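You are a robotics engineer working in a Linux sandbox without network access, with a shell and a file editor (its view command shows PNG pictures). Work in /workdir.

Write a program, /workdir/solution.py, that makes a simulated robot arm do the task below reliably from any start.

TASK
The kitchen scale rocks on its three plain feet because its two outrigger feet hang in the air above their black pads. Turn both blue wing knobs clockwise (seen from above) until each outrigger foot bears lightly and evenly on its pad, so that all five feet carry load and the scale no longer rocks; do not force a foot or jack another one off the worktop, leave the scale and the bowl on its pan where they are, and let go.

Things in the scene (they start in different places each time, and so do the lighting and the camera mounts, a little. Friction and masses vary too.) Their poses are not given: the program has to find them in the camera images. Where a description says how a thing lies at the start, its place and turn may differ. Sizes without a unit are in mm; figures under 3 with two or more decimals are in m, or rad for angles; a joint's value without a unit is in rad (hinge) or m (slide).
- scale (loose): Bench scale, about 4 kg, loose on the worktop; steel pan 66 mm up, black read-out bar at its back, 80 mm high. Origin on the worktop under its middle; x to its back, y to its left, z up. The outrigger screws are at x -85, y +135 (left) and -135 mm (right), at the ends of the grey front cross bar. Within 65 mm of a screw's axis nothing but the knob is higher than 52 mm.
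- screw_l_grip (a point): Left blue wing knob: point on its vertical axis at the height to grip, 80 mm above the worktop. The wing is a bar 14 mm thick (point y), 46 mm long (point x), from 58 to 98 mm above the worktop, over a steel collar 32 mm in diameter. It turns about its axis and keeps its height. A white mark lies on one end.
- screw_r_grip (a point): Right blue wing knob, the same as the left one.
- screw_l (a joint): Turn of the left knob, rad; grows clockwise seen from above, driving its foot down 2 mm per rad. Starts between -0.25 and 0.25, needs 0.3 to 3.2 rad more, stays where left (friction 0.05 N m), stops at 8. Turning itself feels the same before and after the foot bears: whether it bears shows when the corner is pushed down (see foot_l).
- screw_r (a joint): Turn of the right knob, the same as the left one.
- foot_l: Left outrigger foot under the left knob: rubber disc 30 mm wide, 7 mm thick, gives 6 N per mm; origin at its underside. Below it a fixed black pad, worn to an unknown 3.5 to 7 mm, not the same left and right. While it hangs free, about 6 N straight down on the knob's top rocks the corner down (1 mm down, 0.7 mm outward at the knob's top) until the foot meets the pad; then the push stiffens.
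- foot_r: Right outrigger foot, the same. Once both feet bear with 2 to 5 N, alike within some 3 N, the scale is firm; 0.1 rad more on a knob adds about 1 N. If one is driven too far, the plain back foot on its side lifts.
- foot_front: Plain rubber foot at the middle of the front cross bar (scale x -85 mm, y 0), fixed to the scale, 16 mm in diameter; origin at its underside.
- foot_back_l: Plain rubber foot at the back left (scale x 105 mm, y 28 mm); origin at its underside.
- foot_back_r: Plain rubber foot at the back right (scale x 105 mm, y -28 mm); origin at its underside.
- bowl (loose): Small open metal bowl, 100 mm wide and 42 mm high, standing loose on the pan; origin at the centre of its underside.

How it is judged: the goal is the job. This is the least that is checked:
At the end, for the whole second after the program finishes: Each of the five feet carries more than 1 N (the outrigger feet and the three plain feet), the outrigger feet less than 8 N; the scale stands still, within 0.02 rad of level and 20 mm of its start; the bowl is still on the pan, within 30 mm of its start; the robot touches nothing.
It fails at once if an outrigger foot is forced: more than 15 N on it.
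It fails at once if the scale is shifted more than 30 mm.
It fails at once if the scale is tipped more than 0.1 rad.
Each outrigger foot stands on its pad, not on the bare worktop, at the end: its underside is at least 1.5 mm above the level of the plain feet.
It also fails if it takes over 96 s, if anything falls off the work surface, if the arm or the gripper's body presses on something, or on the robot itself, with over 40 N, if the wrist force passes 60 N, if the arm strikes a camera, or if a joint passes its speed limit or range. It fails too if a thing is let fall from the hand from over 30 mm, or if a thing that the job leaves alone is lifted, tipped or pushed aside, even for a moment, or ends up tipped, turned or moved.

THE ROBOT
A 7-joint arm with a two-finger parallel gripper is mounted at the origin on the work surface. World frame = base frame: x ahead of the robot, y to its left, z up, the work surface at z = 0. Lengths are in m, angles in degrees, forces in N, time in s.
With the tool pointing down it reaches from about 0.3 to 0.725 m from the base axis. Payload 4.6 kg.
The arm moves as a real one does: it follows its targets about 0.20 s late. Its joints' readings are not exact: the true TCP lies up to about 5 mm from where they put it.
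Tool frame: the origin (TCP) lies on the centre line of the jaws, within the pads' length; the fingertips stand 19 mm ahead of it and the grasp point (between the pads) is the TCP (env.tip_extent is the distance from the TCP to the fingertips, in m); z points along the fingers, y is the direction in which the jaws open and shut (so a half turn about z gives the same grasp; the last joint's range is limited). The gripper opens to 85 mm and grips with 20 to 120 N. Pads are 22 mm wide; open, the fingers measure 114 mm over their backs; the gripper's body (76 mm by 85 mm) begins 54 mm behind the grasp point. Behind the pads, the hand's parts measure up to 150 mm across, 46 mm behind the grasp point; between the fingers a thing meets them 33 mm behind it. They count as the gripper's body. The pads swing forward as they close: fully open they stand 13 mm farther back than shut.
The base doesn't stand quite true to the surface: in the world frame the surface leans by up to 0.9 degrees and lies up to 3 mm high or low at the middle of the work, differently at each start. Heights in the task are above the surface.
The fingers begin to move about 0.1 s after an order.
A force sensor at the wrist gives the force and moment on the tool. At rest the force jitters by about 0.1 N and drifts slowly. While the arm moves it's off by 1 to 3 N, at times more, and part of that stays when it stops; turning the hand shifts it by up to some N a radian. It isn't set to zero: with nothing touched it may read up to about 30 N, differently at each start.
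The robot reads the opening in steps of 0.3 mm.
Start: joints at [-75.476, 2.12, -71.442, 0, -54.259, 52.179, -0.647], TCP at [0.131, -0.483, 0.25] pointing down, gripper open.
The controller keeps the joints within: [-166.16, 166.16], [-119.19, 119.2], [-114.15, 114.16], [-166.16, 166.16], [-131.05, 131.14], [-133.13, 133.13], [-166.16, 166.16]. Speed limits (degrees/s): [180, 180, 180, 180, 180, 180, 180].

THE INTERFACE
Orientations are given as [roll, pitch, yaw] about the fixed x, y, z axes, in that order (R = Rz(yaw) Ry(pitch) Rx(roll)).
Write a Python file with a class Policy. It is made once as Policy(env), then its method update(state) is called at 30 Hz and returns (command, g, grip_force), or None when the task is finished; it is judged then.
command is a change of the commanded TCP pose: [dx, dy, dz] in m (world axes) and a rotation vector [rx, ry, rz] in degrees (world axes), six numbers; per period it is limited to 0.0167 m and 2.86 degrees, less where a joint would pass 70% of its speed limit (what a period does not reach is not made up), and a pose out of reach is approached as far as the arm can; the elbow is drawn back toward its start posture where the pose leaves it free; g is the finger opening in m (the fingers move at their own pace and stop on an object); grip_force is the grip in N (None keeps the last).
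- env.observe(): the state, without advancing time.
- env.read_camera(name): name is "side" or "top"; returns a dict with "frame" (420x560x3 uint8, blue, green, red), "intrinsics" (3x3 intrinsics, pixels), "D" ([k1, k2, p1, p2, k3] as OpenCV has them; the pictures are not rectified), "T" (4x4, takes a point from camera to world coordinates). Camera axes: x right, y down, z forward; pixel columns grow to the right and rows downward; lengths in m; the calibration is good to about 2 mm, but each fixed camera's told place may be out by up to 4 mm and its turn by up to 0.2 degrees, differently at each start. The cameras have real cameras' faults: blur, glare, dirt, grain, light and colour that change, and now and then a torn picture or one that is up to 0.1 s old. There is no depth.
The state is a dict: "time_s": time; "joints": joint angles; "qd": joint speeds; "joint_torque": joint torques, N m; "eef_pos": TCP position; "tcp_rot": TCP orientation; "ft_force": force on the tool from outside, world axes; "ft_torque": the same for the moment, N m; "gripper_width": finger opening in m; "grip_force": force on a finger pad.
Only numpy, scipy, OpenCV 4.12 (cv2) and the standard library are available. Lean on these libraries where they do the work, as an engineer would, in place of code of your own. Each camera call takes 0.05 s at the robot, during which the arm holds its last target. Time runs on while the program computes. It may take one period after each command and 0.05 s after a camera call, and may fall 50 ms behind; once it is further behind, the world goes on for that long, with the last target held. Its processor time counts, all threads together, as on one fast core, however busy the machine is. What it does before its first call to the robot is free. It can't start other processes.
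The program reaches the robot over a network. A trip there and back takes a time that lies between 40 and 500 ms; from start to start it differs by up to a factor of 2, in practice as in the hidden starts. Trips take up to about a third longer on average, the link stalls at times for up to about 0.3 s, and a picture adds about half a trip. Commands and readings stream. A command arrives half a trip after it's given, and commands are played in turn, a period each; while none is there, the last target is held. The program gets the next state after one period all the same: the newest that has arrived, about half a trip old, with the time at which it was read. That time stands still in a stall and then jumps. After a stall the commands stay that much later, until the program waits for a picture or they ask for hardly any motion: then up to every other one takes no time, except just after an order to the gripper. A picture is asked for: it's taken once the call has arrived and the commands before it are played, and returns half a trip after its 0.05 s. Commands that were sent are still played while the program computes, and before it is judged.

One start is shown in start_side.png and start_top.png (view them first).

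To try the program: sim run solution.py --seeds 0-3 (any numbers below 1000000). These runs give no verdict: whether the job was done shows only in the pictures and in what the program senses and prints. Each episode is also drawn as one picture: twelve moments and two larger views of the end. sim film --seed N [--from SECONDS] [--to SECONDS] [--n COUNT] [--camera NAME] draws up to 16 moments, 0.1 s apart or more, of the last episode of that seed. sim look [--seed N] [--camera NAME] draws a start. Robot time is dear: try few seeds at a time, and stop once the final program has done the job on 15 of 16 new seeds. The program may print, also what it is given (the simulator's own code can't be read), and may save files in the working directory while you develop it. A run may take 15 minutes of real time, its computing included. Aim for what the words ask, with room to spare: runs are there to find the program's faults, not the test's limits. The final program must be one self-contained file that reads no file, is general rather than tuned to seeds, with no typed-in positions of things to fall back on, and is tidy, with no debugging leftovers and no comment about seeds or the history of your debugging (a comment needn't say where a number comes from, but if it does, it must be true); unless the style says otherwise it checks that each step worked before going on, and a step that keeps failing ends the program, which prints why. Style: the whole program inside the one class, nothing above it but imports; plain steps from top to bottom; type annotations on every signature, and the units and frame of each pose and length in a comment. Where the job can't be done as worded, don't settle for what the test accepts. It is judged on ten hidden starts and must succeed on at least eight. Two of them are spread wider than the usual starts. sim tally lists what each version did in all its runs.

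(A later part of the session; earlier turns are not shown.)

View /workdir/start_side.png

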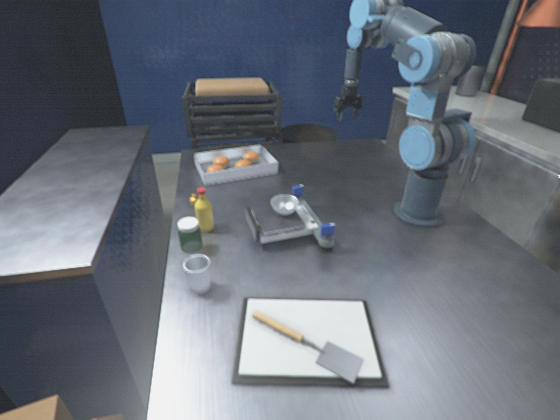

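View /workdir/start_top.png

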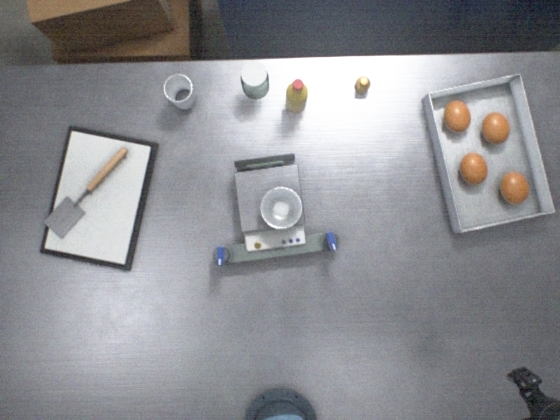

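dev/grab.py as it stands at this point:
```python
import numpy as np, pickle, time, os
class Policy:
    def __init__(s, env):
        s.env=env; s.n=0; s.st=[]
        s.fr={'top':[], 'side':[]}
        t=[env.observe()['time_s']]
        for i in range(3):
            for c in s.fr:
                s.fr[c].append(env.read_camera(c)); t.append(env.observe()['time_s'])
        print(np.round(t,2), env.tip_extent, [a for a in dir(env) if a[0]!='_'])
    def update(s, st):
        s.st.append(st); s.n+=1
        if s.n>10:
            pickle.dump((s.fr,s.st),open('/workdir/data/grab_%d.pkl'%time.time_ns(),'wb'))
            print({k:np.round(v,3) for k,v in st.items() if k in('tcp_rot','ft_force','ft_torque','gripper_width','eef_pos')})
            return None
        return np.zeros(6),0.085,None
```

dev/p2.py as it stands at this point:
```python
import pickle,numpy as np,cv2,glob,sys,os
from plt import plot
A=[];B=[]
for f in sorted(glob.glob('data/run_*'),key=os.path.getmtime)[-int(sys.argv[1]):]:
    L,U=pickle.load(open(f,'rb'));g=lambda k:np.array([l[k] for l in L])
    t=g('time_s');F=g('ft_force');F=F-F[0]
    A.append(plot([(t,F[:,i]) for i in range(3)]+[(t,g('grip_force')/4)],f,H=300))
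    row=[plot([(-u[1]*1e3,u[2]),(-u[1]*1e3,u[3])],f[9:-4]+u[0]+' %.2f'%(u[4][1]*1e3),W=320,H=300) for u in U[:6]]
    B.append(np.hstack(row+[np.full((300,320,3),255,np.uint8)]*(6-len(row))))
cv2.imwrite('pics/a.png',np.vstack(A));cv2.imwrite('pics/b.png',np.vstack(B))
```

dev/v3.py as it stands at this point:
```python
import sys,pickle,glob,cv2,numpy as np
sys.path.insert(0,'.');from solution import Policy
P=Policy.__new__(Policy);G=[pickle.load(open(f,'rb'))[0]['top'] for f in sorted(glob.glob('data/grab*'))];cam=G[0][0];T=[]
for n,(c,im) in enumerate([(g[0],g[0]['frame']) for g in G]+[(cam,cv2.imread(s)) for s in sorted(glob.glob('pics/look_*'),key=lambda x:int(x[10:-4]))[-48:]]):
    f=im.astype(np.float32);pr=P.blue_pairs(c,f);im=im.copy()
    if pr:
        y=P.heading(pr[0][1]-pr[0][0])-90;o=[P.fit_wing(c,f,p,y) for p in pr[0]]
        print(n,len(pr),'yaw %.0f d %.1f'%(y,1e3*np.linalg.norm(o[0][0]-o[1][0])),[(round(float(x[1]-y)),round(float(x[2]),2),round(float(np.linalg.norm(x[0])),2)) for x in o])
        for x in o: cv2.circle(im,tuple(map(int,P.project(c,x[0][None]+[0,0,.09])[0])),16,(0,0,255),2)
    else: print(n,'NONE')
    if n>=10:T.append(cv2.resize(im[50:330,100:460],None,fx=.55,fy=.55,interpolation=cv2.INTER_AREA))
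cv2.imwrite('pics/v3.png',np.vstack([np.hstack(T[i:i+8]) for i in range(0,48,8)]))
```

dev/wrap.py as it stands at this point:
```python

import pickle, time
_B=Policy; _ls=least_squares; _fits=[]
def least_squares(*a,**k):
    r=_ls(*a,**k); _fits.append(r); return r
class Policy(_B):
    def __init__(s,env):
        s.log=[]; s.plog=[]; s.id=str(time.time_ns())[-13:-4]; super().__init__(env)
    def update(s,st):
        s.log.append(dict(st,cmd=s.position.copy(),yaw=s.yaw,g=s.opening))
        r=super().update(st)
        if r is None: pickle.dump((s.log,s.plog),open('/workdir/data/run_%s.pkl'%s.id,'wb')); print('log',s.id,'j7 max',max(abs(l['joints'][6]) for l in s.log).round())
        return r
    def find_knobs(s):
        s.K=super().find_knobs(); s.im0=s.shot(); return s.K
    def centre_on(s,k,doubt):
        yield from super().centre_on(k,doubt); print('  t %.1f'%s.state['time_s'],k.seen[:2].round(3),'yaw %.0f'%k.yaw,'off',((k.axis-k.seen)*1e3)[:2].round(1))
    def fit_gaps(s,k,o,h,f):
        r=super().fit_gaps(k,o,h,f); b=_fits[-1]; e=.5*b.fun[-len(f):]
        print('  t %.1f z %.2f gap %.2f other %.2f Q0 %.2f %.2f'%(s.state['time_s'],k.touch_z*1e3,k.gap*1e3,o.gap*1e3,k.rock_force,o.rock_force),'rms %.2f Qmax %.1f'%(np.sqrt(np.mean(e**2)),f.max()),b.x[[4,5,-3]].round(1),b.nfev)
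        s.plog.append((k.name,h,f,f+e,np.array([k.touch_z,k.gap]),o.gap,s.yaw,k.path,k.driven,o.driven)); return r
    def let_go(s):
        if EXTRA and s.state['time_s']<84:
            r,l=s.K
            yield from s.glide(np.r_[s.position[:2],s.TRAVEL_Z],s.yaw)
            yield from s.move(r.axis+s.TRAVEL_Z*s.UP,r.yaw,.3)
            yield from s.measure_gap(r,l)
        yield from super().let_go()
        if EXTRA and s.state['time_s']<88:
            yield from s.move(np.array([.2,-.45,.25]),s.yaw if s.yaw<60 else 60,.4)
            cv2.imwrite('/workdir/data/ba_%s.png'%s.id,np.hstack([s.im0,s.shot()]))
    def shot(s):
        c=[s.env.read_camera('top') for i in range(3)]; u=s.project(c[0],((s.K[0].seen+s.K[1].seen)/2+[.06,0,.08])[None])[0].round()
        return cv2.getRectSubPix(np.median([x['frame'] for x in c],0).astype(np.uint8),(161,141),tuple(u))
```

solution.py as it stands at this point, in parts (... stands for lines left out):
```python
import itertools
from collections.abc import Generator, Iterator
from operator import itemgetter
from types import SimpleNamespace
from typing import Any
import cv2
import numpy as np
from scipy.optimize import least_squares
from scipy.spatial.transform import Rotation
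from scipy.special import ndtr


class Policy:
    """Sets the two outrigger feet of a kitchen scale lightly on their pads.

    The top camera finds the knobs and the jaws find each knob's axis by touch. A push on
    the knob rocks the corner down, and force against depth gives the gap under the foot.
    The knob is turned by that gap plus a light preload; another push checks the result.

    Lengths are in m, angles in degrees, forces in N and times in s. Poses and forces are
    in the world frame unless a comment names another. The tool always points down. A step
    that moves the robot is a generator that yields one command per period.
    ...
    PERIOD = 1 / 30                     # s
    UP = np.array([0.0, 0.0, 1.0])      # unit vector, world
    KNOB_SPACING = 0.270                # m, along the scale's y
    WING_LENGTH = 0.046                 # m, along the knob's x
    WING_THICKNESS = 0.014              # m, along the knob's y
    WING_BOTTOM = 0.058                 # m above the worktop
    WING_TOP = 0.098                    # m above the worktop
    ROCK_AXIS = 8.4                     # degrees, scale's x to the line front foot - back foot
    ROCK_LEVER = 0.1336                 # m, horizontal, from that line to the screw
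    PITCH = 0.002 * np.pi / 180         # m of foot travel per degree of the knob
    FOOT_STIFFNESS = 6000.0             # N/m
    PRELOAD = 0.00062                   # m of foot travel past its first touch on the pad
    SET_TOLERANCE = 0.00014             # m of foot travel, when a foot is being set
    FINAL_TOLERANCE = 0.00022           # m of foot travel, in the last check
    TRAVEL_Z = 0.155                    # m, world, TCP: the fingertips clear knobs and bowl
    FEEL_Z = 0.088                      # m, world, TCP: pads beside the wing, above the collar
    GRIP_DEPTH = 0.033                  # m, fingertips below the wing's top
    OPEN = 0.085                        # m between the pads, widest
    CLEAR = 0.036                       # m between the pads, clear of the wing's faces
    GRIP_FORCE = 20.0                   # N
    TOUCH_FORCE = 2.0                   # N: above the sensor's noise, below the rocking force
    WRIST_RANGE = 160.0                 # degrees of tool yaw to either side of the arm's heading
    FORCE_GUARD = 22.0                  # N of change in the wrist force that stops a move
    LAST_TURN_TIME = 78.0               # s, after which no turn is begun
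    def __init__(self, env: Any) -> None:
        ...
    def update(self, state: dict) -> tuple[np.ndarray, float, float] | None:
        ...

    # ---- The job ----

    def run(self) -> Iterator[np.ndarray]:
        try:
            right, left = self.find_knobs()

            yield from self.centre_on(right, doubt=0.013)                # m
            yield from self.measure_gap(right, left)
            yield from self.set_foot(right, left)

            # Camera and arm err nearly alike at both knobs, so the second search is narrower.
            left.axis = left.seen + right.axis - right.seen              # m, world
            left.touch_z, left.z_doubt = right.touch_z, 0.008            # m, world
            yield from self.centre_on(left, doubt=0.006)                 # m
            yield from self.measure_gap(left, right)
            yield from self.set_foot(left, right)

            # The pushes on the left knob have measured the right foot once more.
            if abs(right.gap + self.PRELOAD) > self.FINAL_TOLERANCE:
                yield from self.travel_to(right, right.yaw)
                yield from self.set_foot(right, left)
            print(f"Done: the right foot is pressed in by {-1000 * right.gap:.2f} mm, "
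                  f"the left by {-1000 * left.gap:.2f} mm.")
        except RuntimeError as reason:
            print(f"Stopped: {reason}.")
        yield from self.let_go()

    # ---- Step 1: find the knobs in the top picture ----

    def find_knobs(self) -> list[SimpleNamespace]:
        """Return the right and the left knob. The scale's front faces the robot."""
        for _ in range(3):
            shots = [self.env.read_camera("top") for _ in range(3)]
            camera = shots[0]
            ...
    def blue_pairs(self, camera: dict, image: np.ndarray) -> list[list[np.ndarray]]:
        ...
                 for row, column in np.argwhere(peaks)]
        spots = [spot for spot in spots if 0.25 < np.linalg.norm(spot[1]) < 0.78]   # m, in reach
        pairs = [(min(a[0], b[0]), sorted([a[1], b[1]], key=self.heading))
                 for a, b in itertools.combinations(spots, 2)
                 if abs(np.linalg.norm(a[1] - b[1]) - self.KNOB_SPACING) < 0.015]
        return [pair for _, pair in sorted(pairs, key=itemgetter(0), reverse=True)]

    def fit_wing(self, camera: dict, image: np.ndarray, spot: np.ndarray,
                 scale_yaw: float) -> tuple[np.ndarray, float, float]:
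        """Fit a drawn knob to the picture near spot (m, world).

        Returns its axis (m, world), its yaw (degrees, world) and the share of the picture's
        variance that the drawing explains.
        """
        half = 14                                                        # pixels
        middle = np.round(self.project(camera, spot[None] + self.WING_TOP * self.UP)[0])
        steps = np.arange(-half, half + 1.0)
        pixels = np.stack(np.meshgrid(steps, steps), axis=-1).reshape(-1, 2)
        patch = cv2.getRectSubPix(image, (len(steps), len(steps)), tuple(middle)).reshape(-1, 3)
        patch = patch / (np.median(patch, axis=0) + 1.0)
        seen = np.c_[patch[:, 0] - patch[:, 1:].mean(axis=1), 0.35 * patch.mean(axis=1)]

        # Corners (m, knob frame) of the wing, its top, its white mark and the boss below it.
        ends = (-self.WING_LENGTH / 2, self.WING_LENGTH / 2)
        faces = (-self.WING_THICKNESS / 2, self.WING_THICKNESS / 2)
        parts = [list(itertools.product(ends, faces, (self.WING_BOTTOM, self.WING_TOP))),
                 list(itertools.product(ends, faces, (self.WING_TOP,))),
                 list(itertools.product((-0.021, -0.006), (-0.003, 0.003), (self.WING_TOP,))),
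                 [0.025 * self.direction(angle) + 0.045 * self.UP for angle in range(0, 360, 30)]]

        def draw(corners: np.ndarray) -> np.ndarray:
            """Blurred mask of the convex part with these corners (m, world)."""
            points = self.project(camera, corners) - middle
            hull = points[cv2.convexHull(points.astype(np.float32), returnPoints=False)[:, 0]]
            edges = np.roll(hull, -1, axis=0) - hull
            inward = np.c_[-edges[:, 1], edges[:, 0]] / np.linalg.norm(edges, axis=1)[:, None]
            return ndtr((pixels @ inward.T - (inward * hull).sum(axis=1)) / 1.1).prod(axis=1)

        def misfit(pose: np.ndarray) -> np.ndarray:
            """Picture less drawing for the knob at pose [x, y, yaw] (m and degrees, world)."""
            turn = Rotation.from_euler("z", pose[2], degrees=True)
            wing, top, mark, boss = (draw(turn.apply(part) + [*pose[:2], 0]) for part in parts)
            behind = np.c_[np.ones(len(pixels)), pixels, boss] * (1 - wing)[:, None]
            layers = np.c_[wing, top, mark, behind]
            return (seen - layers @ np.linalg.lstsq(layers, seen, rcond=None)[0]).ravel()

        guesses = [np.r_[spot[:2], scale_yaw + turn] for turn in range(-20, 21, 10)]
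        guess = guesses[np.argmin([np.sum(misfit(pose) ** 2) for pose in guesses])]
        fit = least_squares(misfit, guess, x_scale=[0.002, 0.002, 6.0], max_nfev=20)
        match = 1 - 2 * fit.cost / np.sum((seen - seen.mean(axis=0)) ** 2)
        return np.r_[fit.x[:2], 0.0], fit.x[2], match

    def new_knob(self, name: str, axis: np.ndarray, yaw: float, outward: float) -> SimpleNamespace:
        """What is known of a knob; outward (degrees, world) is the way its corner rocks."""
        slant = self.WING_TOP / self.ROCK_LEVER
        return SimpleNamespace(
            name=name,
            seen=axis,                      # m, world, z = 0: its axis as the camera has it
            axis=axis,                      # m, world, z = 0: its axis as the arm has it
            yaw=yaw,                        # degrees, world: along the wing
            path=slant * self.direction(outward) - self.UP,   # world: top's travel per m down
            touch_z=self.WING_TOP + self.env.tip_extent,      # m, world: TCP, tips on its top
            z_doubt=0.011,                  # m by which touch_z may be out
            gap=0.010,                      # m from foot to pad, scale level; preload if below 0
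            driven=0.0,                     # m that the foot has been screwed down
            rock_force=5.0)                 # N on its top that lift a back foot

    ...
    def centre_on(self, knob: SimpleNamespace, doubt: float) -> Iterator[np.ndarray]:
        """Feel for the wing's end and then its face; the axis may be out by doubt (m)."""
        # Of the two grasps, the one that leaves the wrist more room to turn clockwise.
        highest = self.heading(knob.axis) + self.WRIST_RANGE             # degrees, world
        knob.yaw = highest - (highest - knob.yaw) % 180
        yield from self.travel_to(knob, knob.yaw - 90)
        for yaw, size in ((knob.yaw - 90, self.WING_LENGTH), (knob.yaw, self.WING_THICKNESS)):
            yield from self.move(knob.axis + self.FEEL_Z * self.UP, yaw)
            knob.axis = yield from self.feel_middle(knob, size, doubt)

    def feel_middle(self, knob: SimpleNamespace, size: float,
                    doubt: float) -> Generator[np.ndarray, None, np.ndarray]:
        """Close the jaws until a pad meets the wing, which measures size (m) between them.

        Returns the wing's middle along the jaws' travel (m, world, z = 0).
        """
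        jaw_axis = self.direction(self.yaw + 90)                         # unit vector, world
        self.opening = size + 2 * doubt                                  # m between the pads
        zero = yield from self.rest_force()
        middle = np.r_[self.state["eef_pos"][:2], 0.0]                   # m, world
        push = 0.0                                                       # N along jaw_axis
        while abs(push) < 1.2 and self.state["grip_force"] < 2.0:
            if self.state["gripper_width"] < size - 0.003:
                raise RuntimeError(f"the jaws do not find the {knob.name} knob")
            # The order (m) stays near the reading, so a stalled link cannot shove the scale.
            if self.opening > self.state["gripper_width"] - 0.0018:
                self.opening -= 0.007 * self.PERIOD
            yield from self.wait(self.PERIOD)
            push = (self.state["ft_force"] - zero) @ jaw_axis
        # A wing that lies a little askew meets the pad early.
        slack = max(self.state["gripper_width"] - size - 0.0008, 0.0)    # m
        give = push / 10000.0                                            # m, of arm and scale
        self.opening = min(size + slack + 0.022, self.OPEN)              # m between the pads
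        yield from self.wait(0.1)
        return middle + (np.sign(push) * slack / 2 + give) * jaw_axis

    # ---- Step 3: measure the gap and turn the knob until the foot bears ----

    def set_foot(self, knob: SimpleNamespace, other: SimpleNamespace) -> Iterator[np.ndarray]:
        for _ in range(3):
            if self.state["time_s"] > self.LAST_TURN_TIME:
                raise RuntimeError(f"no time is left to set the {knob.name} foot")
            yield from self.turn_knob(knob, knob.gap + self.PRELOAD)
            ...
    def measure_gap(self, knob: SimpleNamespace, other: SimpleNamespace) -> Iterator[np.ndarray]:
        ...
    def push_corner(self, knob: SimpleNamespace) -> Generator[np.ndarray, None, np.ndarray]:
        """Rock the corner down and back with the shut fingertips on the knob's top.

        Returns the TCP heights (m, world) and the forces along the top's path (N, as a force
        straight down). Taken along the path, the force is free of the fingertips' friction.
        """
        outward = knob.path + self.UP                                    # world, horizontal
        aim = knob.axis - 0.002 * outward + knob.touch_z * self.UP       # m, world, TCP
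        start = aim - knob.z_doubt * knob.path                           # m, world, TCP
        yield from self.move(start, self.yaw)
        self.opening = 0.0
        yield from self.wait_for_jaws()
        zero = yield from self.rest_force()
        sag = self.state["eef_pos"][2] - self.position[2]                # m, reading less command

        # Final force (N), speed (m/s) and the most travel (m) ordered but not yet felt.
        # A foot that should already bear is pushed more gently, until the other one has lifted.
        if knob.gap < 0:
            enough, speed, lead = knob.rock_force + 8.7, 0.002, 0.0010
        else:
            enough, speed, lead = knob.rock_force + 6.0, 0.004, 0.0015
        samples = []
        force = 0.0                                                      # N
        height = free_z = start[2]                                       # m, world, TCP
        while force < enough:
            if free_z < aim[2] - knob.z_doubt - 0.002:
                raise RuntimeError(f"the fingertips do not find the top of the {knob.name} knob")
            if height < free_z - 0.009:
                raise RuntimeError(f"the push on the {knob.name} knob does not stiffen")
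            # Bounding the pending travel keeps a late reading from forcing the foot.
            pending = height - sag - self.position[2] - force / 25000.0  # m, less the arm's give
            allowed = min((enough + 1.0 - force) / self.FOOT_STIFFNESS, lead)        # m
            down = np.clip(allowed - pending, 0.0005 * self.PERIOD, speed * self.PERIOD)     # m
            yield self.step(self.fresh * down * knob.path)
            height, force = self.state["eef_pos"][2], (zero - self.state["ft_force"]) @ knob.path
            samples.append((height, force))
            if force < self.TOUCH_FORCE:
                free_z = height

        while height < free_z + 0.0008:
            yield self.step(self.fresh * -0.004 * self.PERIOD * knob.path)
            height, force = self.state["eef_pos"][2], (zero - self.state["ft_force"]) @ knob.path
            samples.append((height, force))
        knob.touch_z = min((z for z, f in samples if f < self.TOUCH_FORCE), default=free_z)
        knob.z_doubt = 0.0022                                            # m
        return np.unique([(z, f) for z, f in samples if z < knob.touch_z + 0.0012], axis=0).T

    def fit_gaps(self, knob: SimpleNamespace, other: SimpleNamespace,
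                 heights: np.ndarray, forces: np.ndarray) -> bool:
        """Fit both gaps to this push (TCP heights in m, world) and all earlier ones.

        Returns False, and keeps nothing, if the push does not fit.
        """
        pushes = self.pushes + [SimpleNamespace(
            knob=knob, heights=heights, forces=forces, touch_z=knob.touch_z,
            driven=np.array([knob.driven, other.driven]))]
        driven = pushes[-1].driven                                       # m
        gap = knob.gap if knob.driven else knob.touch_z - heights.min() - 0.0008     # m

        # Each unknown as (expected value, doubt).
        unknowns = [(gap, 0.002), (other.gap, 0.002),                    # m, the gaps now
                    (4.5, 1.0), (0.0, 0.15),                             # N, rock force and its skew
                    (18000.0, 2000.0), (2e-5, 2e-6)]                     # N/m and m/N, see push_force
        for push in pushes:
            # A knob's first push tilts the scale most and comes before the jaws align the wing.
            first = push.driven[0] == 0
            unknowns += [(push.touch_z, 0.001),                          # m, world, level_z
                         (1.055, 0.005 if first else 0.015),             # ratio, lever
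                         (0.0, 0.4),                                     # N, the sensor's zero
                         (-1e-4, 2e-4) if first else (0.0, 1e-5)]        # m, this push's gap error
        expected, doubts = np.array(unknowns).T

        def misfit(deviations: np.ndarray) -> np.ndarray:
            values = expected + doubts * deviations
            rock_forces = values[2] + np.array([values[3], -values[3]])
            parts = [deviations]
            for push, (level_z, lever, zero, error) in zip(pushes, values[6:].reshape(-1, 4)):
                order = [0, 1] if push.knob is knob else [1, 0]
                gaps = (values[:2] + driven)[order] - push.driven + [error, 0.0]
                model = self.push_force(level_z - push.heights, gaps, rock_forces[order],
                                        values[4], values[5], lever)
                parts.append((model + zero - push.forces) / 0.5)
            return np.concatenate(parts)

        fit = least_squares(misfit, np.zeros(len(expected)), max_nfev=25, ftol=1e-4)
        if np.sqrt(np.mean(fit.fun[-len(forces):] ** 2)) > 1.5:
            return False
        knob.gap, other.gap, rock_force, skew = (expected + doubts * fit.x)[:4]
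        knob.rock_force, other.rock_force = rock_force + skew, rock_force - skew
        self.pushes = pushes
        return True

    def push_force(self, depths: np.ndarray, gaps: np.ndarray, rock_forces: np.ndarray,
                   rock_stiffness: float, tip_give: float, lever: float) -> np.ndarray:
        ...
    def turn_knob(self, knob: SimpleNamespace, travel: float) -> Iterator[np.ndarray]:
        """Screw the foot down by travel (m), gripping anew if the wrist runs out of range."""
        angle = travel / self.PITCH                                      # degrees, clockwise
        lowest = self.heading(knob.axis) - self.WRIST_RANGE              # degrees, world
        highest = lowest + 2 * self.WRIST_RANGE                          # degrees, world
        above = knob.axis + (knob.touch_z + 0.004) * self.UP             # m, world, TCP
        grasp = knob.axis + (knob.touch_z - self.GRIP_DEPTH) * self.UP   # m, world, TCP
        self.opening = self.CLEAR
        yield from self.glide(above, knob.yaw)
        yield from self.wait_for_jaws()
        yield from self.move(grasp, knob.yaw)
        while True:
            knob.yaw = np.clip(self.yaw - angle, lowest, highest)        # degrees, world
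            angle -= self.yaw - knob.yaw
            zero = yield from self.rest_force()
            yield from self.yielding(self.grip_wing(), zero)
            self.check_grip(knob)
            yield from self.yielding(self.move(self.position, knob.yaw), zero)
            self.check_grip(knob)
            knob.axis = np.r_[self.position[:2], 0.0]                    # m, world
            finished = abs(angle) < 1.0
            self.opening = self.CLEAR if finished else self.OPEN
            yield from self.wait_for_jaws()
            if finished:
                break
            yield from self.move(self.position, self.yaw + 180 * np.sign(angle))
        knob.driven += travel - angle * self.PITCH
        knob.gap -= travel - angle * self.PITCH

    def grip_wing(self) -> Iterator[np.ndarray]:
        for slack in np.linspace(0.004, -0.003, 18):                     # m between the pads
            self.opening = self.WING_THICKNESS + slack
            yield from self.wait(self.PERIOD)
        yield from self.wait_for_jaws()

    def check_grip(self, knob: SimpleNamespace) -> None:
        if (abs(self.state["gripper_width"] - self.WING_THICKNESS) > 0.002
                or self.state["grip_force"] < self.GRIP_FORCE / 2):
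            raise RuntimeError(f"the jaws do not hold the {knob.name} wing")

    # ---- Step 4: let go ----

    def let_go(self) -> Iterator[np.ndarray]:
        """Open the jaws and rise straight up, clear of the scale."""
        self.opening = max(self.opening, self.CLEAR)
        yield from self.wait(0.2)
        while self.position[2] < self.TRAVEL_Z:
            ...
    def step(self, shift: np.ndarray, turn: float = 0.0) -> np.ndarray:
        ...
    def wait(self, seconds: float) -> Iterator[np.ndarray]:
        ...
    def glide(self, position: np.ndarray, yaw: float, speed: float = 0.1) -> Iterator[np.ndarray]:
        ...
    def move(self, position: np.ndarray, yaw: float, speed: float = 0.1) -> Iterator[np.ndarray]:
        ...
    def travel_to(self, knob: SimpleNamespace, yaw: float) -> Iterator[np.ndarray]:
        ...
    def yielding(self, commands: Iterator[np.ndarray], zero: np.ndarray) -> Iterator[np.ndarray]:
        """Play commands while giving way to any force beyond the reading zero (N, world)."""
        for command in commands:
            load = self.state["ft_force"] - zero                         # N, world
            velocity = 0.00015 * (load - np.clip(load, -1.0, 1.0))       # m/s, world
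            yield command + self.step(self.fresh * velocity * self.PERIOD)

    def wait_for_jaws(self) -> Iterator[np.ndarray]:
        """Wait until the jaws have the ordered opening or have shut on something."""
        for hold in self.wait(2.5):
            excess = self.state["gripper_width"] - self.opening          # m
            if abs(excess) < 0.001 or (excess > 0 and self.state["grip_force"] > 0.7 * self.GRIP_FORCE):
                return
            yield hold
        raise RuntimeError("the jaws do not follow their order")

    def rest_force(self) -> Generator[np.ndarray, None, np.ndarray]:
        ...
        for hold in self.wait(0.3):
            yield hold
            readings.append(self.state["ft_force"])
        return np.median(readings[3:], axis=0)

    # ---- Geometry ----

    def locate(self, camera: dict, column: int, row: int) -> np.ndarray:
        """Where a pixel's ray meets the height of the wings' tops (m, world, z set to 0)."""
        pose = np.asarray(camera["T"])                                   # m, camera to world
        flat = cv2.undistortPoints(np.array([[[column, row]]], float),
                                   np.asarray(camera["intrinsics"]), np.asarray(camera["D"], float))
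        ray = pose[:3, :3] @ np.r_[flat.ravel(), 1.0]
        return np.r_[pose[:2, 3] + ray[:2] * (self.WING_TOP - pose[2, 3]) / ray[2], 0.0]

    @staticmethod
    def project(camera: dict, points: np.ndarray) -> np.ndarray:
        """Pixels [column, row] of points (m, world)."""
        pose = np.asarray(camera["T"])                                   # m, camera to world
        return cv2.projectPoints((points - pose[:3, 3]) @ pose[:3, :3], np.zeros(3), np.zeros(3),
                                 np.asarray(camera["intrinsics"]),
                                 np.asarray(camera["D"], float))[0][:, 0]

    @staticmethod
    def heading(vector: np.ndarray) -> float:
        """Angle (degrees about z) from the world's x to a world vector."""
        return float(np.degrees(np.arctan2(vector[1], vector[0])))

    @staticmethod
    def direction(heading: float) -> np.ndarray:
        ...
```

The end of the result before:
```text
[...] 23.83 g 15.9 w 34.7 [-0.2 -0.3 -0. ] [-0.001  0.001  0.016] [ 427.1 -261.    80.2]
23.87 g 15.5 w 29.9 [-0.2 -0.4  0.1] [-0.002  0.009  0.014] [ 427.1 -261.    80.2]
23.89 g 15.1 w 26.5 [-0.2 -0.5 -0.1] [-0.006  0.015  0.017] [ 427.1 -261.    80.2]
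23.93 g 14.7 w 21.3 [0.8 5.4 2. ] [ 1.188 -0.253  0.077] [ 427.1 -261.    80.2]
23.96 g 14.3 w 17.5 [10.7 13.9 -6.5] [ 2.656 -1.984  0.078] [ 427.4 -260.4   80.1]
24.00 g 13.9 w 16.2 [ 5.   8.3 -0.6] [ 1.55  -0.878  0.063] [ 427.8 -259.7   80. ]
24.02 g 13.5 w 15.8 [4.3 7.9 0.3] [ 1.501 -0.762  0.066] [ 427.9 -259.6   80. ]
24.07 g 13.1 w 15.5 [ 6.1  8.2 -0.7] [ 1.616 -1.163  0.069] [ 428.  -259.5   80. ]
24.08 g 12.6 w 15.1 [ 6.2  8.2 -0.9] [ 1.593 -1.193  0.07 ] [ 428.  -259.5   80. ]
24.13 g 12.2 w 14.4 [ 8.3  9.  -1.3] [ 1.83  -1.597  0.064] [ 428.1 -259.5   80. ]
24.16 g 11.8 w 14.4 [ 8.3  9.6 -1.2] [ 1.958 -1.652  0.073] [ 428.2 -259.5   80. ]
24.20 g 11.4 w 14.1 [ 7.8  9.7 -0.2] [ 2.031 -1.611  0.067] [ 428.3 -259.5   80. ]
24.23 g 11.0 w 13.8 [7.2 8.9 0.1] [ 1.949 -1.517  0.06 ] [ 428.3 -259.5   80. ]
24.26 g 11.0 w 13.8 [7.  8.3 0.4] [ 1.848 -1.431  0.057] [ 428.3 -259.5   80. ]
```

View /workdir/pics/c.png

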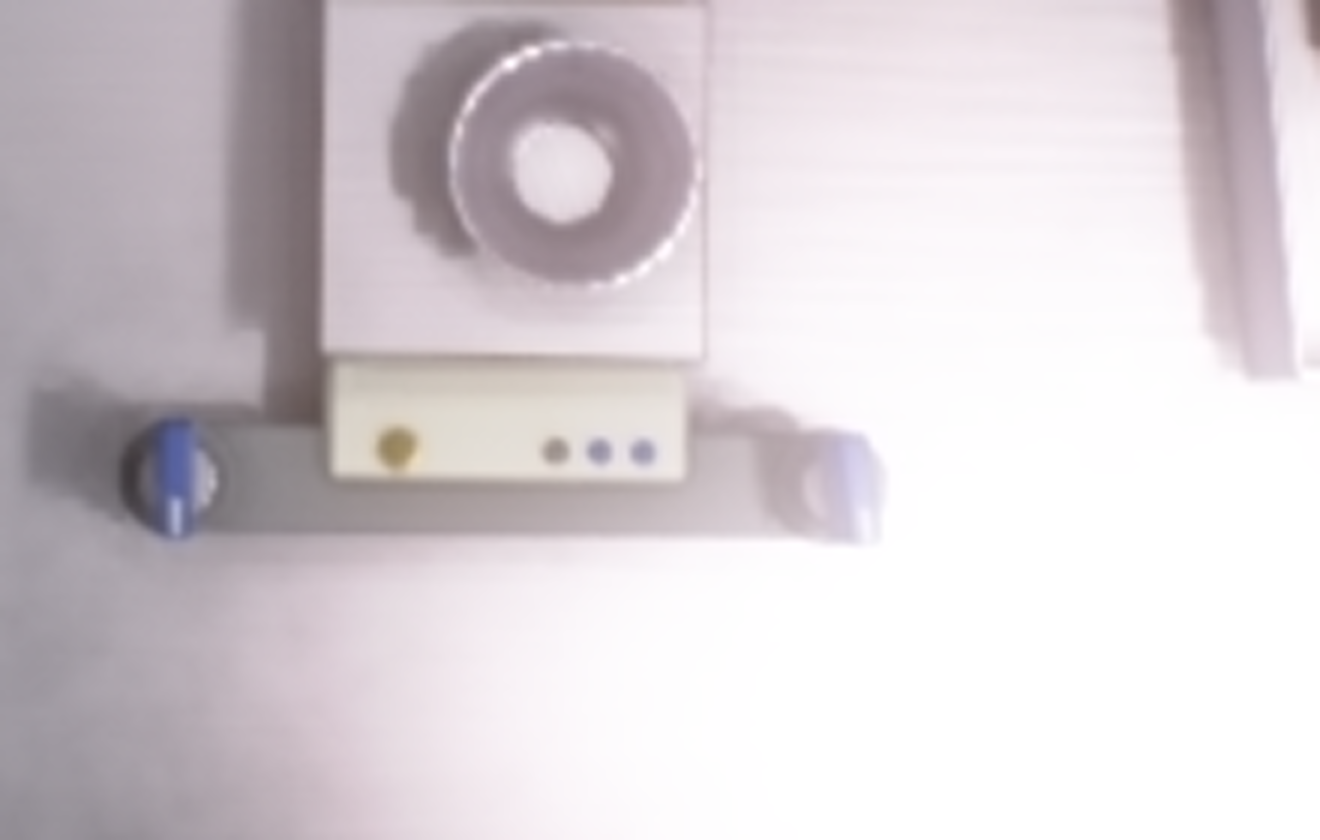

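```bash
cd /workdir; sim run dev/grab.py --seeds 1001 >/dev/null; python3 - <<'E'
s=open('solution.py').read()
def rep(a,b):
    global s
    assert s.count(a)==1,a
    s=s.replace(a,b)
def between(a,b,new):
    global s
    i=s.index(a);j=s.index(b,i);s=s[:i]+new+s[j:]
rep("The top camera finds the knobs","The cameras find the knobs")
between("    # ---- Step 1","    def fit_wing",'''    # ---- Step 1: find the knobs in the pictures ----

    def find_knobs(self) -> list[SimpleNamespace]:
        """Return the right and the left knob. The scale's front faces the robot."""
        for _ in range(3):
            views = [self.look("top"), self.look("side")]
            for spots in self.blue_pairs(views)[:3]:
                axes, yaws, matches = zip(*self.fit_wings(views, spots))
                bar = axes[1] - axes[0]                                  # m, world
                if min(matches) > 0.55 and abs(np.linalg.norm(bar) - self.KNOB_SPACING) < 0.010:
                    leftward = self.heading(bar)                         # degrees, world
                    return [
                        self.new_knob("right", axes[0], yaws[0], leftward + 180 - self.ROCK_AXIS),
                        self.new_knob("left", axes[1], yaws[1], leftward + self.ROCK_AXIS)]
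        raise RuntimeError("the cameras do not show two blue knobs 270 mm apart")

    def look(self, name: str) -> tuple[dict, np.ndarray]:
        """A camera's calibration and the median of three pictures, against grain and tears."""
        shots = [self.env.read_camera(name) for _ in range(3)]
        return shots[0], np.median([shot["frame"] for shot in shots], axis=0).astype(np.float32)

    def blue_pairs(self, views: list[tuple[dict, np.ndarray]]) -> list[list[np.ndarray]]:
        """Blue spots a knob spacing apart, as [right, left] (m, world), bluest pair first."""
        # Both pictures' blueness is summed on a grid (m, world) at the wings' middle height.
        x, y = np.mgrid[0.20:0.76:0.004, -0.60:0.60:0.004]
        grid = np.c_[x.ravel(), y.ravel(), np.full(x.size, (self.WING_BOTTOM + self.WING_TOP) / 2)]
        score = np.zeros(x.shape, np.float32)
        for camera, image in views:
            smooth = cv2.GaussianBlur(image, (0, 0), 1.5)
            blue = (smooth[..., 0] - smooth[..., 1:].max(axis=2)) / (smooth[..., 0] + 20)
            blue = np.maximum(blue, np.median(blue))
            small = cv2.morphologyEx(blue, cv2.MORPH_TOPHAT, np.ones((25, 25), np.uint8))
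            pixels = self.project(camera, grid).reshape(*x.shape, 2).astype(np.float32)
            score += cv2.remap(cv2.GaussianBlur(small, (0, 0), 3), pixels, None, cv2.INTER_LINEAR)
        peaks = (score == cv2.dilate(score, np.ones((17, 17), np.uint8))) & (score > 0.04)
        spots = zip(score[peaks], grid[peaks.ravel()] * [1, 1, 0])
        pairs = [(a[0] * b[0], sorted([a[1], b[1]], key=self.heading))
                 for a, b in itertools.combinations(spots, 2)
                 if abs(np.linalg.norm(a[1] - b[1]) - self.KNOB_SPACING) < 0.030]
        return [pair for _, pair in sorted(pairs, key=itemgetter(0), reverse=True)]

    def fit_wings(self, views: list[tuple[dict, np.ndarray]],
                  spots: list[np.ndarray]) -> list[tuple[np.ndarray, float, float]]:
        """fit_wing at both spots (m, world): from the top, or from the side if glare hides one."""
        scale_yaw = self.heading(spots[1] - spots[0]) - 90               # degrees, world
        wings = [self.fit_wing(*views[0], spot, scale_yaw) for spot in spots]
        worse, better = np.argsort([match for _, _, match in wings])
        if wings[worse][2] < 0.7:
            from_side = [self.fit_wing(*views[1], spot, scale_yaw) for spot in spots]
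            axis, yaw, match = from_side[worse]
            if match > wings[worse][2]:
                shift = wings[better][0] - from_side[better][0]          # m, world, top less side
                wings[worse] = (axis + shift, yaw, match)
        return wings

''')
between("    def locate","    @staticmethod\n    def project","")
open('solution.py','w').write(s)
E
cat > dev/v4.py <<'E'
import sys,pickle,glob,cv2,numpy as np,time
sys.path.insert(0,'.');from solution import Policy
P=Policy.__new__(Policy)
for n,f in enumerate(sorted(glob.glob('data/grab*'))):
    fr=pickle.load(open(f,'rb'))[0];V=[(fr[c][0],np.median([x['frame'] for x in fr[c]],0).astype(np.float32)) for c in('top','side')]
    t=time.process_time();pr=P.blue_pairs(V);t=time.process_time()-t;y=P.heading(pr[0][1]-pr[0][0])-90
    print(n,len(pr),'%.2fs'%t)
    for i,p in enumerate(pr[0]):
        a,b=[P.fit_wing(*v,p,y) for v in V]
        o='   top %s %.0f q%.2f | side %s %.0f q%.2f'%(a[0][:2].round(3),a[1],a[2],((b[0]-a[0])*1e3)[:2].round(0),b[1]-a[1],b[2])
        u=P.project(V[0][0],p[None]+[0,0,.08])[0];Y,X=np.mgrid[:420,:560]
        for amp in(170,230,400):
            im=np.clip(V[0][1]+amp*np.exp(-((X-u[0]-10)**2+(Y-u[1]-15)**2)/(2*55**2))[...,None],0,255).round().astype(np.float32);W=[(V[0][0],im),V[1]]
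            q=P.blue_pairs(W)
            if not q:o+=' | none';continue
            w=P.fit_wings(W,q[0])[i];o+=' | %s %.0f q%.2f'%(((w[0]-a[0])*1e3)[:2].round(0),w[1]-a[1],w[2])
        print(o)
E
python3 dev/v4.py
```

```text
0 1 0.07s
   top [ 0.535 -0.236] -1 q0.90 | side [-0. -0.] -2 q0.91 | [0. 0.] -0 q0.91 | [ 1. -1.] -2 q0.94 | [ 1. -1.] -2 q0.94
   top [0.49  0.029] 3 q0.93 | side [-1.  1.] -10 q0.88 | [ 0. -0.] -1 q0.92 | [-1.  1.] -10 q0.90 | [-1.  2.] -10 q0.90
1 1 0.06s
   top [ 0.535 -0.184] 14 q0.91 | side [ 2. -6.] -19 q0.93 | [ 0. -0.] -1 q0.90 | [0. 1.] -19 q0.93 | [0. 1.] -19 q0.93
   top [0.48  0.079] 17 q0.94 | side [ 2. -7.] 6 q0.90 | [ 3. -5.] 23 q0.74 | [-0. -1.] 6 q0.90 | [-0. -0.] 6 q0.90
2 1 0.06s
   top [ 0.459 -0.144] -12 q0.89 | side [ 6. 11.] 5 q0.97 | [0. 0.] -0 q0.87 | [3. 5.] -13 q0.97 | [3. 5.] -13 q0.97
   top [0.503 0.123] -9 q0.92 | side [2. 6.] 17 q0.85 | [-0. -1.] -3 q0.86 | [-3. -5.] 16 q0.86 | [-3. -5.] 16 q0.86
3 1 0.05s
   top [ 0.446 -0.105] -14 q0.92 | side [-4. -2.] 4 q0.98 | [ 1. -0.] -0 q0.93 | [3. 5.] 4 q0.98 | [3. 5.] 4 q0.98
   top [0.554 0.144] -31 q0.94 | side [-7. -7.] 8 q0.81 | [1. 0.] 2 q0.93 | [-3. -5.] 8 q0.81 | [-3. -5.] 8 q0.81
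4 1 0.05s
   top [ 0.474 -0.098] -28 q0.92 | side [5. 2.] 11 q0.60 | [2. 7.] -18 q0.76 | [3. 9.] 8 q0.60 | [3. 9.] 8 q0.60
   top [0.619 0.129] -47 q0.94 | side [ 1. -6.] -10 q0.68 | [0. 0.] -1 q0.91 | [1. 6.] -9 q0.63 | [1. 6.] -9 q0.63
5 1 0.05s
   top [ 0.477 -0.004] -19 q0.86 | side [3. 0.] 8 q0.96 | [4. 6.] 8 q0.96 | [4. 6.] 8 q0.96 | [4. 6.] 8 q0.96
   top [0.519 0.262] -22 q0.95 | side [-1. -6.] -1 q0.89 | [3. 0.] 2 q0.83 | [-5. -6.] -2 q0.90 | [-5. -5.] -2 q0.90
6 1 0.05s
   top [ 0.508 -0.218] 2 q0.95 | side [-2. -6.] -12 q0.88 | [0. 0.] 0 q0.94 | [-1. -4.] -12 q0.87 | [-1. -4.] -12 q0.87
   top [0.467 0.05 ] -0 q0.94 | side [-2. -3.] 8 q0.91 | [1. 0.] 1 q0.93 | [1. 4.] 8 q0.92 | [1. 4.] 8 q0.92
7 1 0.05s
   top [ 0.434 -0.002] -28 q0.91 | side [ 3. -2.] -3 q0.98 | [2. 6.] -3 q0.98 | [2. 5.] -3 q0.98 | [2. 5.] -3 q0.98
   top [0.556 0.239] -28 q0.95 | side [ 1. -8.] 1 q0.89 | [0. 2.] 4 q0.85 | [-2. -5.] 1 q0.89 | [-2. -5.] 1 q0.89
8 1 0.06s
   top [ 0.571 -0.044] 35 q0.94 | side [-1. -0.] 10 q0.94 | [-0. -0.] -1 q0.95 | [0. 0.] -1 q0.91 | [-3. -3.] 10 q0.96
   top [0.429 0.185] 22 q0.94 | side [2. 1.] 9 q0.85 | [ 0. -0.] 0 q0.93 | [ 0. -0.] 0 q0.93 | [2. 1.] 9 q0.86
9 1 0.05s
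   top [ 0.457 -0.221] -11 q0.89 | side [2. 7.] 0 q0.97 | [2. 3.] 0 q0.97 | [2. 3.] 0 q0.97 | [2. 3.] 0 q0.97
   top [0.474 0.048] -18 q0.91 | side [-1.  4.] 0 q0.80 | [-2. -3.] 0 q0.81 | [-2. -3.] 0 q0.81 | [-2. -3.] 0 q0.81
10 1 0.05s
   top [ 0.432 -0.255] -3 q0.87 | side [5. 9.] -15 q0.92 | [2. 8.] 33 q0.89 | [2. 8.] 33 q0.89 | [2. 8.] 33 q0.89
   top [0.43  0.009] 2 q0.80 | side [4. 5.] 15 q0.79 | [-2. -5.] 15 q0.80 | [-3. -3.] 15 q0.80 | [2. 3.] 9 q-inf
/workdir/solution.py:193: RuntimeWarning: divide by zero encountered in scalar divide
  match = 1 - 2 * fit.cost / np.sum((seen - seen.mean(axis=0)) ** 2)
```

```bash
cd /workdir; python3 - <<'E'
s=open('solution.py').read()
def rep(a,b):
    global s
    assert s.count(a)==1,a
    s=s.replace(a,b)
def between(a,b,new):
    global s
    i=s.index(a);j=s.index(b,i);s=s[:i]+new+s[j:]
between("                axes, yaws, matches =","        raise RuntimeError(\"the cameras",'''                right, left = self.fit_wings(views, spots)
                bar = left.axis - right.axis                             # m, world
                if (min(right.match, left.match) > 0.5
                        and abs(np.linalg.norm(bar) - self.KNOB_SPACING) < 0.012):
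                    scale_yaw = self.heading(bar) - 90                   # degrees, world
                    return [self.new_knob("right", right, scale_yaw),
                            self.new_knob("left", left, scale_yaw)]
''')
between("                  spots: list[np.ndarray]) -> list[tuple","        half = 14",'''                  spots: list[np.ndarray]) -> list[SimpleNamespace]:
        """Fit both spots (m, world) from the top, or from the side where glare hides one."""
        scale_yaw = self.heading(spots[1] - spots[0]) - 90               # degrees, world
        wings = [self.fit_wing(*views[0], spot, scale_yaw) for spot in spots]
        worse, better = np.argsort([wing.contrast for wing in wings])
        if wings[worse].match < 0.7 or wings[worse].contrast < 0.03:
            from_side = [self.fit_wing(*views[1], spot, scale_yaw) for spot in spots]
            shift = wings[better].axis - from_side[better].axis          # m, world, top less side
            wings[worse].axis = from_side[worse].axis + shift            # m, world
            wings[worse].match, wings[worse].contrast = from_side[worse].match, 0.0
        return wings

    def fit_wing(self, camera: dict, image: np.ndarray, spot: np.ndarray,
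                 scale_yaw: float) -> SimpleNamespace:
        """Fit a drawn knob to the picture near spot (m, world) and scale_yaw (degrees, world)."""
''')
between("        match = 1 - 2","            path=slant",'''        variance = np.sum((seen - seen.mean(axis=0)) ** 2)
        return SimpleNamespace(
            axis=np.r_[fit.x[:2], 0.0],                                  # m, world
            yaw=fit.x[2],                                                # degrees, world
            match=(variance - 2 * fit.cost) / (variance + 1e-6),         # share explained
            contrast=np.ptp(seen[:, 0]))                                 # of the blue

    def new_knob(self, name: str, wing: SimpleNamespace, scale_yaw: float) -> SimpleNamespace:
        """What is known of a knob from its fitted wing and scale_yaw (degrees, world)."""
        side = 1 if name == "left" else -1
        outward = scale_yaw + side * (90 + self.ROCK_AXIS)               # degrees, world
        slant = self.WING_TOP / self.ROCK_LEVER
        # A faint wing's outline is not trusted; it starts within 15 degrees of the scale's x.
        faint = wing.contrast < 0.25
        return SimpleNamespace(
            name=name,
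            seen=wing.axis,                 # m, world, z = 0: its axis as the camera has it
            axis=wing.axis,                 # m, world, z = 0: its axis as the arm has it
            haze=0.007 if faint else 0.0,   # m of extra room that the jaws leave it at first
            yaw=scale_yaw if faint else wing.yaw,             # degrees, world: along the wing
''')
rep("centre_on(right, doubt=0.013)                # m","centre_on(right, doubt=0.012 + right.haze)               # m")
rep("centre_on(left, doubt=0.006)                 # m","centre_on(left, doubt=0.006 + right.haze + left.haze)    # m")
rep('''"""Feel for the wing's end and then its face; the axis may be out by doubt (m)."""''','''"""Feel for the wing's end and its face, then square it; doubt (m) bounds the search."""''')
rep('''            knob.axis = yield from self.feel_middle(knob, size, doubt)
''','''            knob.axis = yield from self.feel_middle(knob, size, doubt)
        yield from self.move(knob.axis + self.FEEL_Z * self.UP, knob.yaw)
        yield from self.grip_wing(knob, doubt=0.0035 + knob.haze)        # m
        yield from self.release_wing(knob, self.CLEAR)
''')
rep("        self.opening = size + 2 * doubt                                  #","        self.opening = min(size + 2 * doubt, self.OPEN)                  #")
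between("            # The order (m) stays near","            push = (self.state","            yield self.close_a_little()\n")
between("    def grip_wing","    # ---- Step 4","")
rep("    # ---- Step 3",'''    def grip_wing(self, knob: SimpleNamespace,
                  doubt: float) -> Generator[np.ndarray, None, np.ndarray]:
        """Close gently from doubt (m) off each face; return the free force reading (N, world)."""
        self.opening = self.WING_THICKNESS + 2 * doubt                   # m between the pads
        zero = yield from self.rest_force()

        def close() -> Iterator[np.ndarray]:
            """The jaws pause while the hand gives way to a side load."""
            for hold in self.wait(10.0):
                side_load = np.linalg.norm((self.state["ft_force"] - zero)[:2])      # N
                if side_load < 3.0 and self.holds_wing():
                    return
                yield self.close_a_little() if side_load < 4.0 else hold
            raise RuntimeError(f"the jaws do not get a clean hold of the {knob.name} wing")

        yield from self.yielding(close(), zero)
        self.opening = self.WING_THICKNESS - 0.003                       # m, ordered, to keep hold
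        return zero

    def release_wing(self, knob: SimpleNamespace, opening: float) -> Iterator[np.ndarray]:
        """Note where the hand has settled on the knob and open the jaws to opening (m)."""
        if not self.holds_wing():
            raise RuntimeError(f"the jaws have lost the {knob.name} wing")
        knob.axis = np.r_[self.position[:2], 0.0]                        # m, world
        self.opening = opening
        yield from self.wait_for_jaws()

    def holds_wing(self) -> bool:
        excess = self.state["gripper_width"] - self.WING_THICKNESS       # m between the pads
        return abs(excess) < 0.002 and self.state["grip_force"] > self.GRIP_FORCE / 2

    # ---- Step 3''')
between("            zero = yield from self.rest_force()\n            yield from self.yielding(self.grip_wing","            if finished:",'''            finished = abs(angle) < 1.0
            zero = yield from self.grip_wing(knob, doubt=0.0015)         # m
            yield from self.yielding(self.move(self.position, knob.yaw), zero)
            yield from self.release_wing(knob, self.CLEAR if finished else self.OPEN)
''')
rep("0.00015 * (load","0.00018 * (load")
rep("    def wait_for_jaws(",'''    def close_a_little(self) -> np.ndarray:
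        """Close for one period, staying near the reading so that a stall cannot shove the scale."""
        if self.opening > self.state["gripper_width"] - 0.0018:          # m between the pads
            self.opening = max(self.opening - 0.007 * self.PERIOD, 0.0)  # m, at 7 mm/s
        return np.zeros(6)

    def wait_for_jaws(''')
rep("# A knob's first push tilts the scale most and comes before the jaws align the wing.","# A knob's first push tilts the scale most, so its gap is the least certain.")
open('solution.py','w').write(s)
E
cat > dev/v4.py <<'E'
import sys,pickle,glob,cv2,numpy as np,types
sys.path.insert(0,'.');from solution import Policy
P=Policy.__new__(Policy);P.env=types.SimpleNamespace(tip_extent=.019)
for n,f in enumerate(sorted(glob.glob('data/grab*'))):
    fr=pickle.load(open(f,'rb'))[0];V={c:(fr[c][0],np.median([x['frame'] for x in fr[c]],0).astype(np.float32)) for c in('top','side')}
    P.look=V.get;K=P.find_knobs()
    for i,k in enumerate(K):
        o='%d yaw %.0f haze %g c %.2f'%(n,k.yaw,k.haze,P.fit_wing(*V['top'],k.axis,k.yaw).contrast)
        u=P.project(V['top'][0],k.axis[None]+[0,0,.08])[0];Y,X=np.mgrid[:420,:560]
        for amp in(100,170,230,300):
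            im=np.clip(V['top'][1]+amp*np.exp(-((X-u[0]-10)**2+(Y-u[1]-15)**2)/(2*55**2))[...,None],0,255).round().astype(np.float32);P.look=dict(V,top=(V['top'][0],im)).get
            try: w=P.find_knobs()[i];o+=' | %s %.0f %s'%(((w.axis-k.axis)*1e3)[:2].round(0),w.yaw-k.yaw,'F' if w.haze else '')
            except RuntimeError: o+=' | none'
        print(o)
E
python3 dev/v4.py; (cat solution.py; echo EXTRA=False; sed 's/ s.im0=s.shot();//; s/\[-13:-4\]/[-12:]/' dev/wrap.py) > dev/logged.py; sim run dev/logged.py --seeds 1001,2 | grep -v "foot: "; python3 dev/p2.py 2
```

View /workdir/pics/a.png

```text
0 yaw -1 haze 0 c 0.71 | [0. 0.] -0  | [0. 0.] 11 F | [ 1. -1.] 11 F | [ 1. -1.] 11 F
0 yaw 3 haze 0 c 0.52 | [0. 0.] 7 F | [ 0. -0.] 7 F | [-1.  1.] 7 F | [-1.  2.] 7 F
1 yaw 14 haze 0 c 0.69 | [-0.  0.] -0  | [ 0. -0.] -2 F | [0. 1.] -2 F | [0. 1.] -2 F
1 yaw 17 haze 0 c 0.63 | [-0.  0.] 1  | [ 3. -4.] -5 F | [-0. -1.] -5 F | [-0. -1.] -5 F
2 yaw -12 haze 0 c 0.71 | [0. 0.] -0  | [0. 0.] 3 F | [3. 5.] 4 F | [3. 5.] 4 F
2 yaw -9 haze 0 c 0.56 | [0. 0.] 0  | [ 0. -1.] -0 F | [-3. -5.] 0 F | [-3. -5.] 0 F
3 yaw -14 haze 0 c 0.67 | [0. 0.] 0  | [ 1. -0.] -10 F | [3. 5.] -10 F | [3. 5.] -10 F
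3 yaw -31 haze 0 c 0.50 | [-0.  0.] 0  | [1. 0.] 7 F | [-3. -5.] 8 F | [-3. -5.] 8 F
4 yaw -28 haze 0 c 0.48 | [-0.  0.] -0  | [2. 7.] -5 F | [3. 9.] -6 F | [3. 9.] -6 F
4 yaw -47 haze 0 c 0.46 | [-0. -0.] 15 F | [0. 0.] 15 F | [1. 6.] 15 F | [1. 6.] 15 F
5 yaw -19 haze 0 c 0.67 | [-1.  0.] 1  | [4. 6.] 11 F | [4. 6.] 11 F | [4. 6.] 11 F
5 yaw -22 haze 0 c 0.45 | [0. 1.] 2  | [3. 0.] 12 F | [-5. -6.] 14 F | [-5. -5.] 14 F
6 yaw 2 haze 0 c 0.44 | [-0.  0.] 6 F | [0. 0.] 7 F | [-1. -4.] 6 F | [-1. -4.] 6 F
6 yaw -0 haze 0 c 0.67 | [-0. -0.] 0  | [1. 0.] 9 F | [1. 4.] 9 F | [1. 4.] 9 F
7 yaw -28 haze 0 c 0.76 | [0. 0.] -0  | [2. 6.] 1 F | [2. 5.] 1 F | [2. 5.] 1 F
7 yaw -28 haze 0 c 0.59 | [-0.  0.] -2  | [0. 2.] 1 F | [-2. -5.] 1 F | [-2. -5.] 1 F
8 yaw 35 haze 0 c 0.79 | [-0. -0.] -3 F | [-0. -0.] -3 F | [0. 0.] -3 F | [-3. -3.] -4 F
8 yaw 22 haze 0 c 0.74 | [ 0. -0.] 10 F | [ 0. -0.] 10 F | [ 0. -0.] 10 F | [2. 1.] 9 F
9 yaw -11 haze 0 c 0.59 | [ 1. -0.] -0  | [2. 3.] 8 F | [2. 3.] 8 F | [2. 3.] 8 F
9 yaw -18 haze 0 c 0.52 | [ 1. -0.] 14 F | [-2. -3.] 15 F | [-2. -3.] 15 F | [-3. -3.] 15 F
10 yaw 1 haze 0.007 c 0.10 | none | none | none | none
10 yaw 2 haze 0 c 0.54 | [0. 0.] -1  | [ 7. 10.] -3 F | none | none
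seed 1001: ran (80.23 s, 0.17 s of it while the program computed)
  peaks (forces smoothed over 0.04 s; joint_speed as a share of its limit): {'wrist_N': 12.77, 'joint_speed': 0.43}
  printed:
      t 26.9 [ 0.432 -0.256] yaw 0 off [-4.1 -2.6]
      t 36.2 z 113.00 gap 3.80 other 10.00 Q0 4.25 4.26 rms 0.24 Qmax 12.6 [-0.1  0.9 -0.6] 6
      t 46.4 z 113.22 gap -0.69 other 10.00 Q0 4.25 4.26 rms 0.18 Qmax 14.1 [0.4 0.5 0.2] 6
      t 62.0 [0.43  0.009] yaw 2 off [-3.6  1.2]
      t 68.3 z 114.65 gap 2.22 other -0.72 Q0 4.53 4.26 rms 0.22 Qmax 11.9 [0.8 0.9 0. ] 13
      t 77.7 z 114.89 gap -0.61 other -0.71 Q0 4.51 4.26 rms 0.16 Qmax 15.2 [0.7 0.8 0.1] 11
    Done: the right foot is pressed in by 0.71 mm, the left by 0.61 mm.
    log 034349074570 j7 max 95.0
seed 2: ran (67.45 s, 0.15 s of it while the program computed)
  peaks (forces smoothed over 0.04 s; joint_speed as a share of its limit): {'wrist_N': 12.07, 'joint_speed': 0.43}
  printed:
      t 15.4 [ 0.459 -0.144] yaw -13 off [-7.  -2.3]
      t 23.9 z 113.01 gap 1.99 other 10.00 Q0 4.30 4.31 rms 0.22 Qmax 12.1 [-0.2  0.3 -0.2] 8
      t 34.1 z 113.16 gap -0.71 other 10.00 Q0 4.29 4.30 rms 0.36 Qmax 14.1 [ 0.2 -0.1  0.4] 9
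      t 48.7 [0.503 0.123] yaw 171 off [-6.8 -3.4]
      t 55.0 z 115.52 gap 3.67 other -0.73 Q0 4.07 4.23 rms 0.24 Qmax 11.4 [ 0.3  0.1 -0.1] 10
      t 65.0 z 115.87 gap -0.52 other -0.72 Q0 4.09 4.24 rms 0.22 Qmax 14.0 [-0. -0. -0.] 10
    Done: the right foot is pressed in by 0.72 mm, the left by 0.52 mm.
    log 034914792655 j7 max 159.0
seed 2 drawn, picture: /workdir/pics/film_33_2.png
seed 1001 drawn, picture: /workdir/pics/film_33_1001.png
2 run
```

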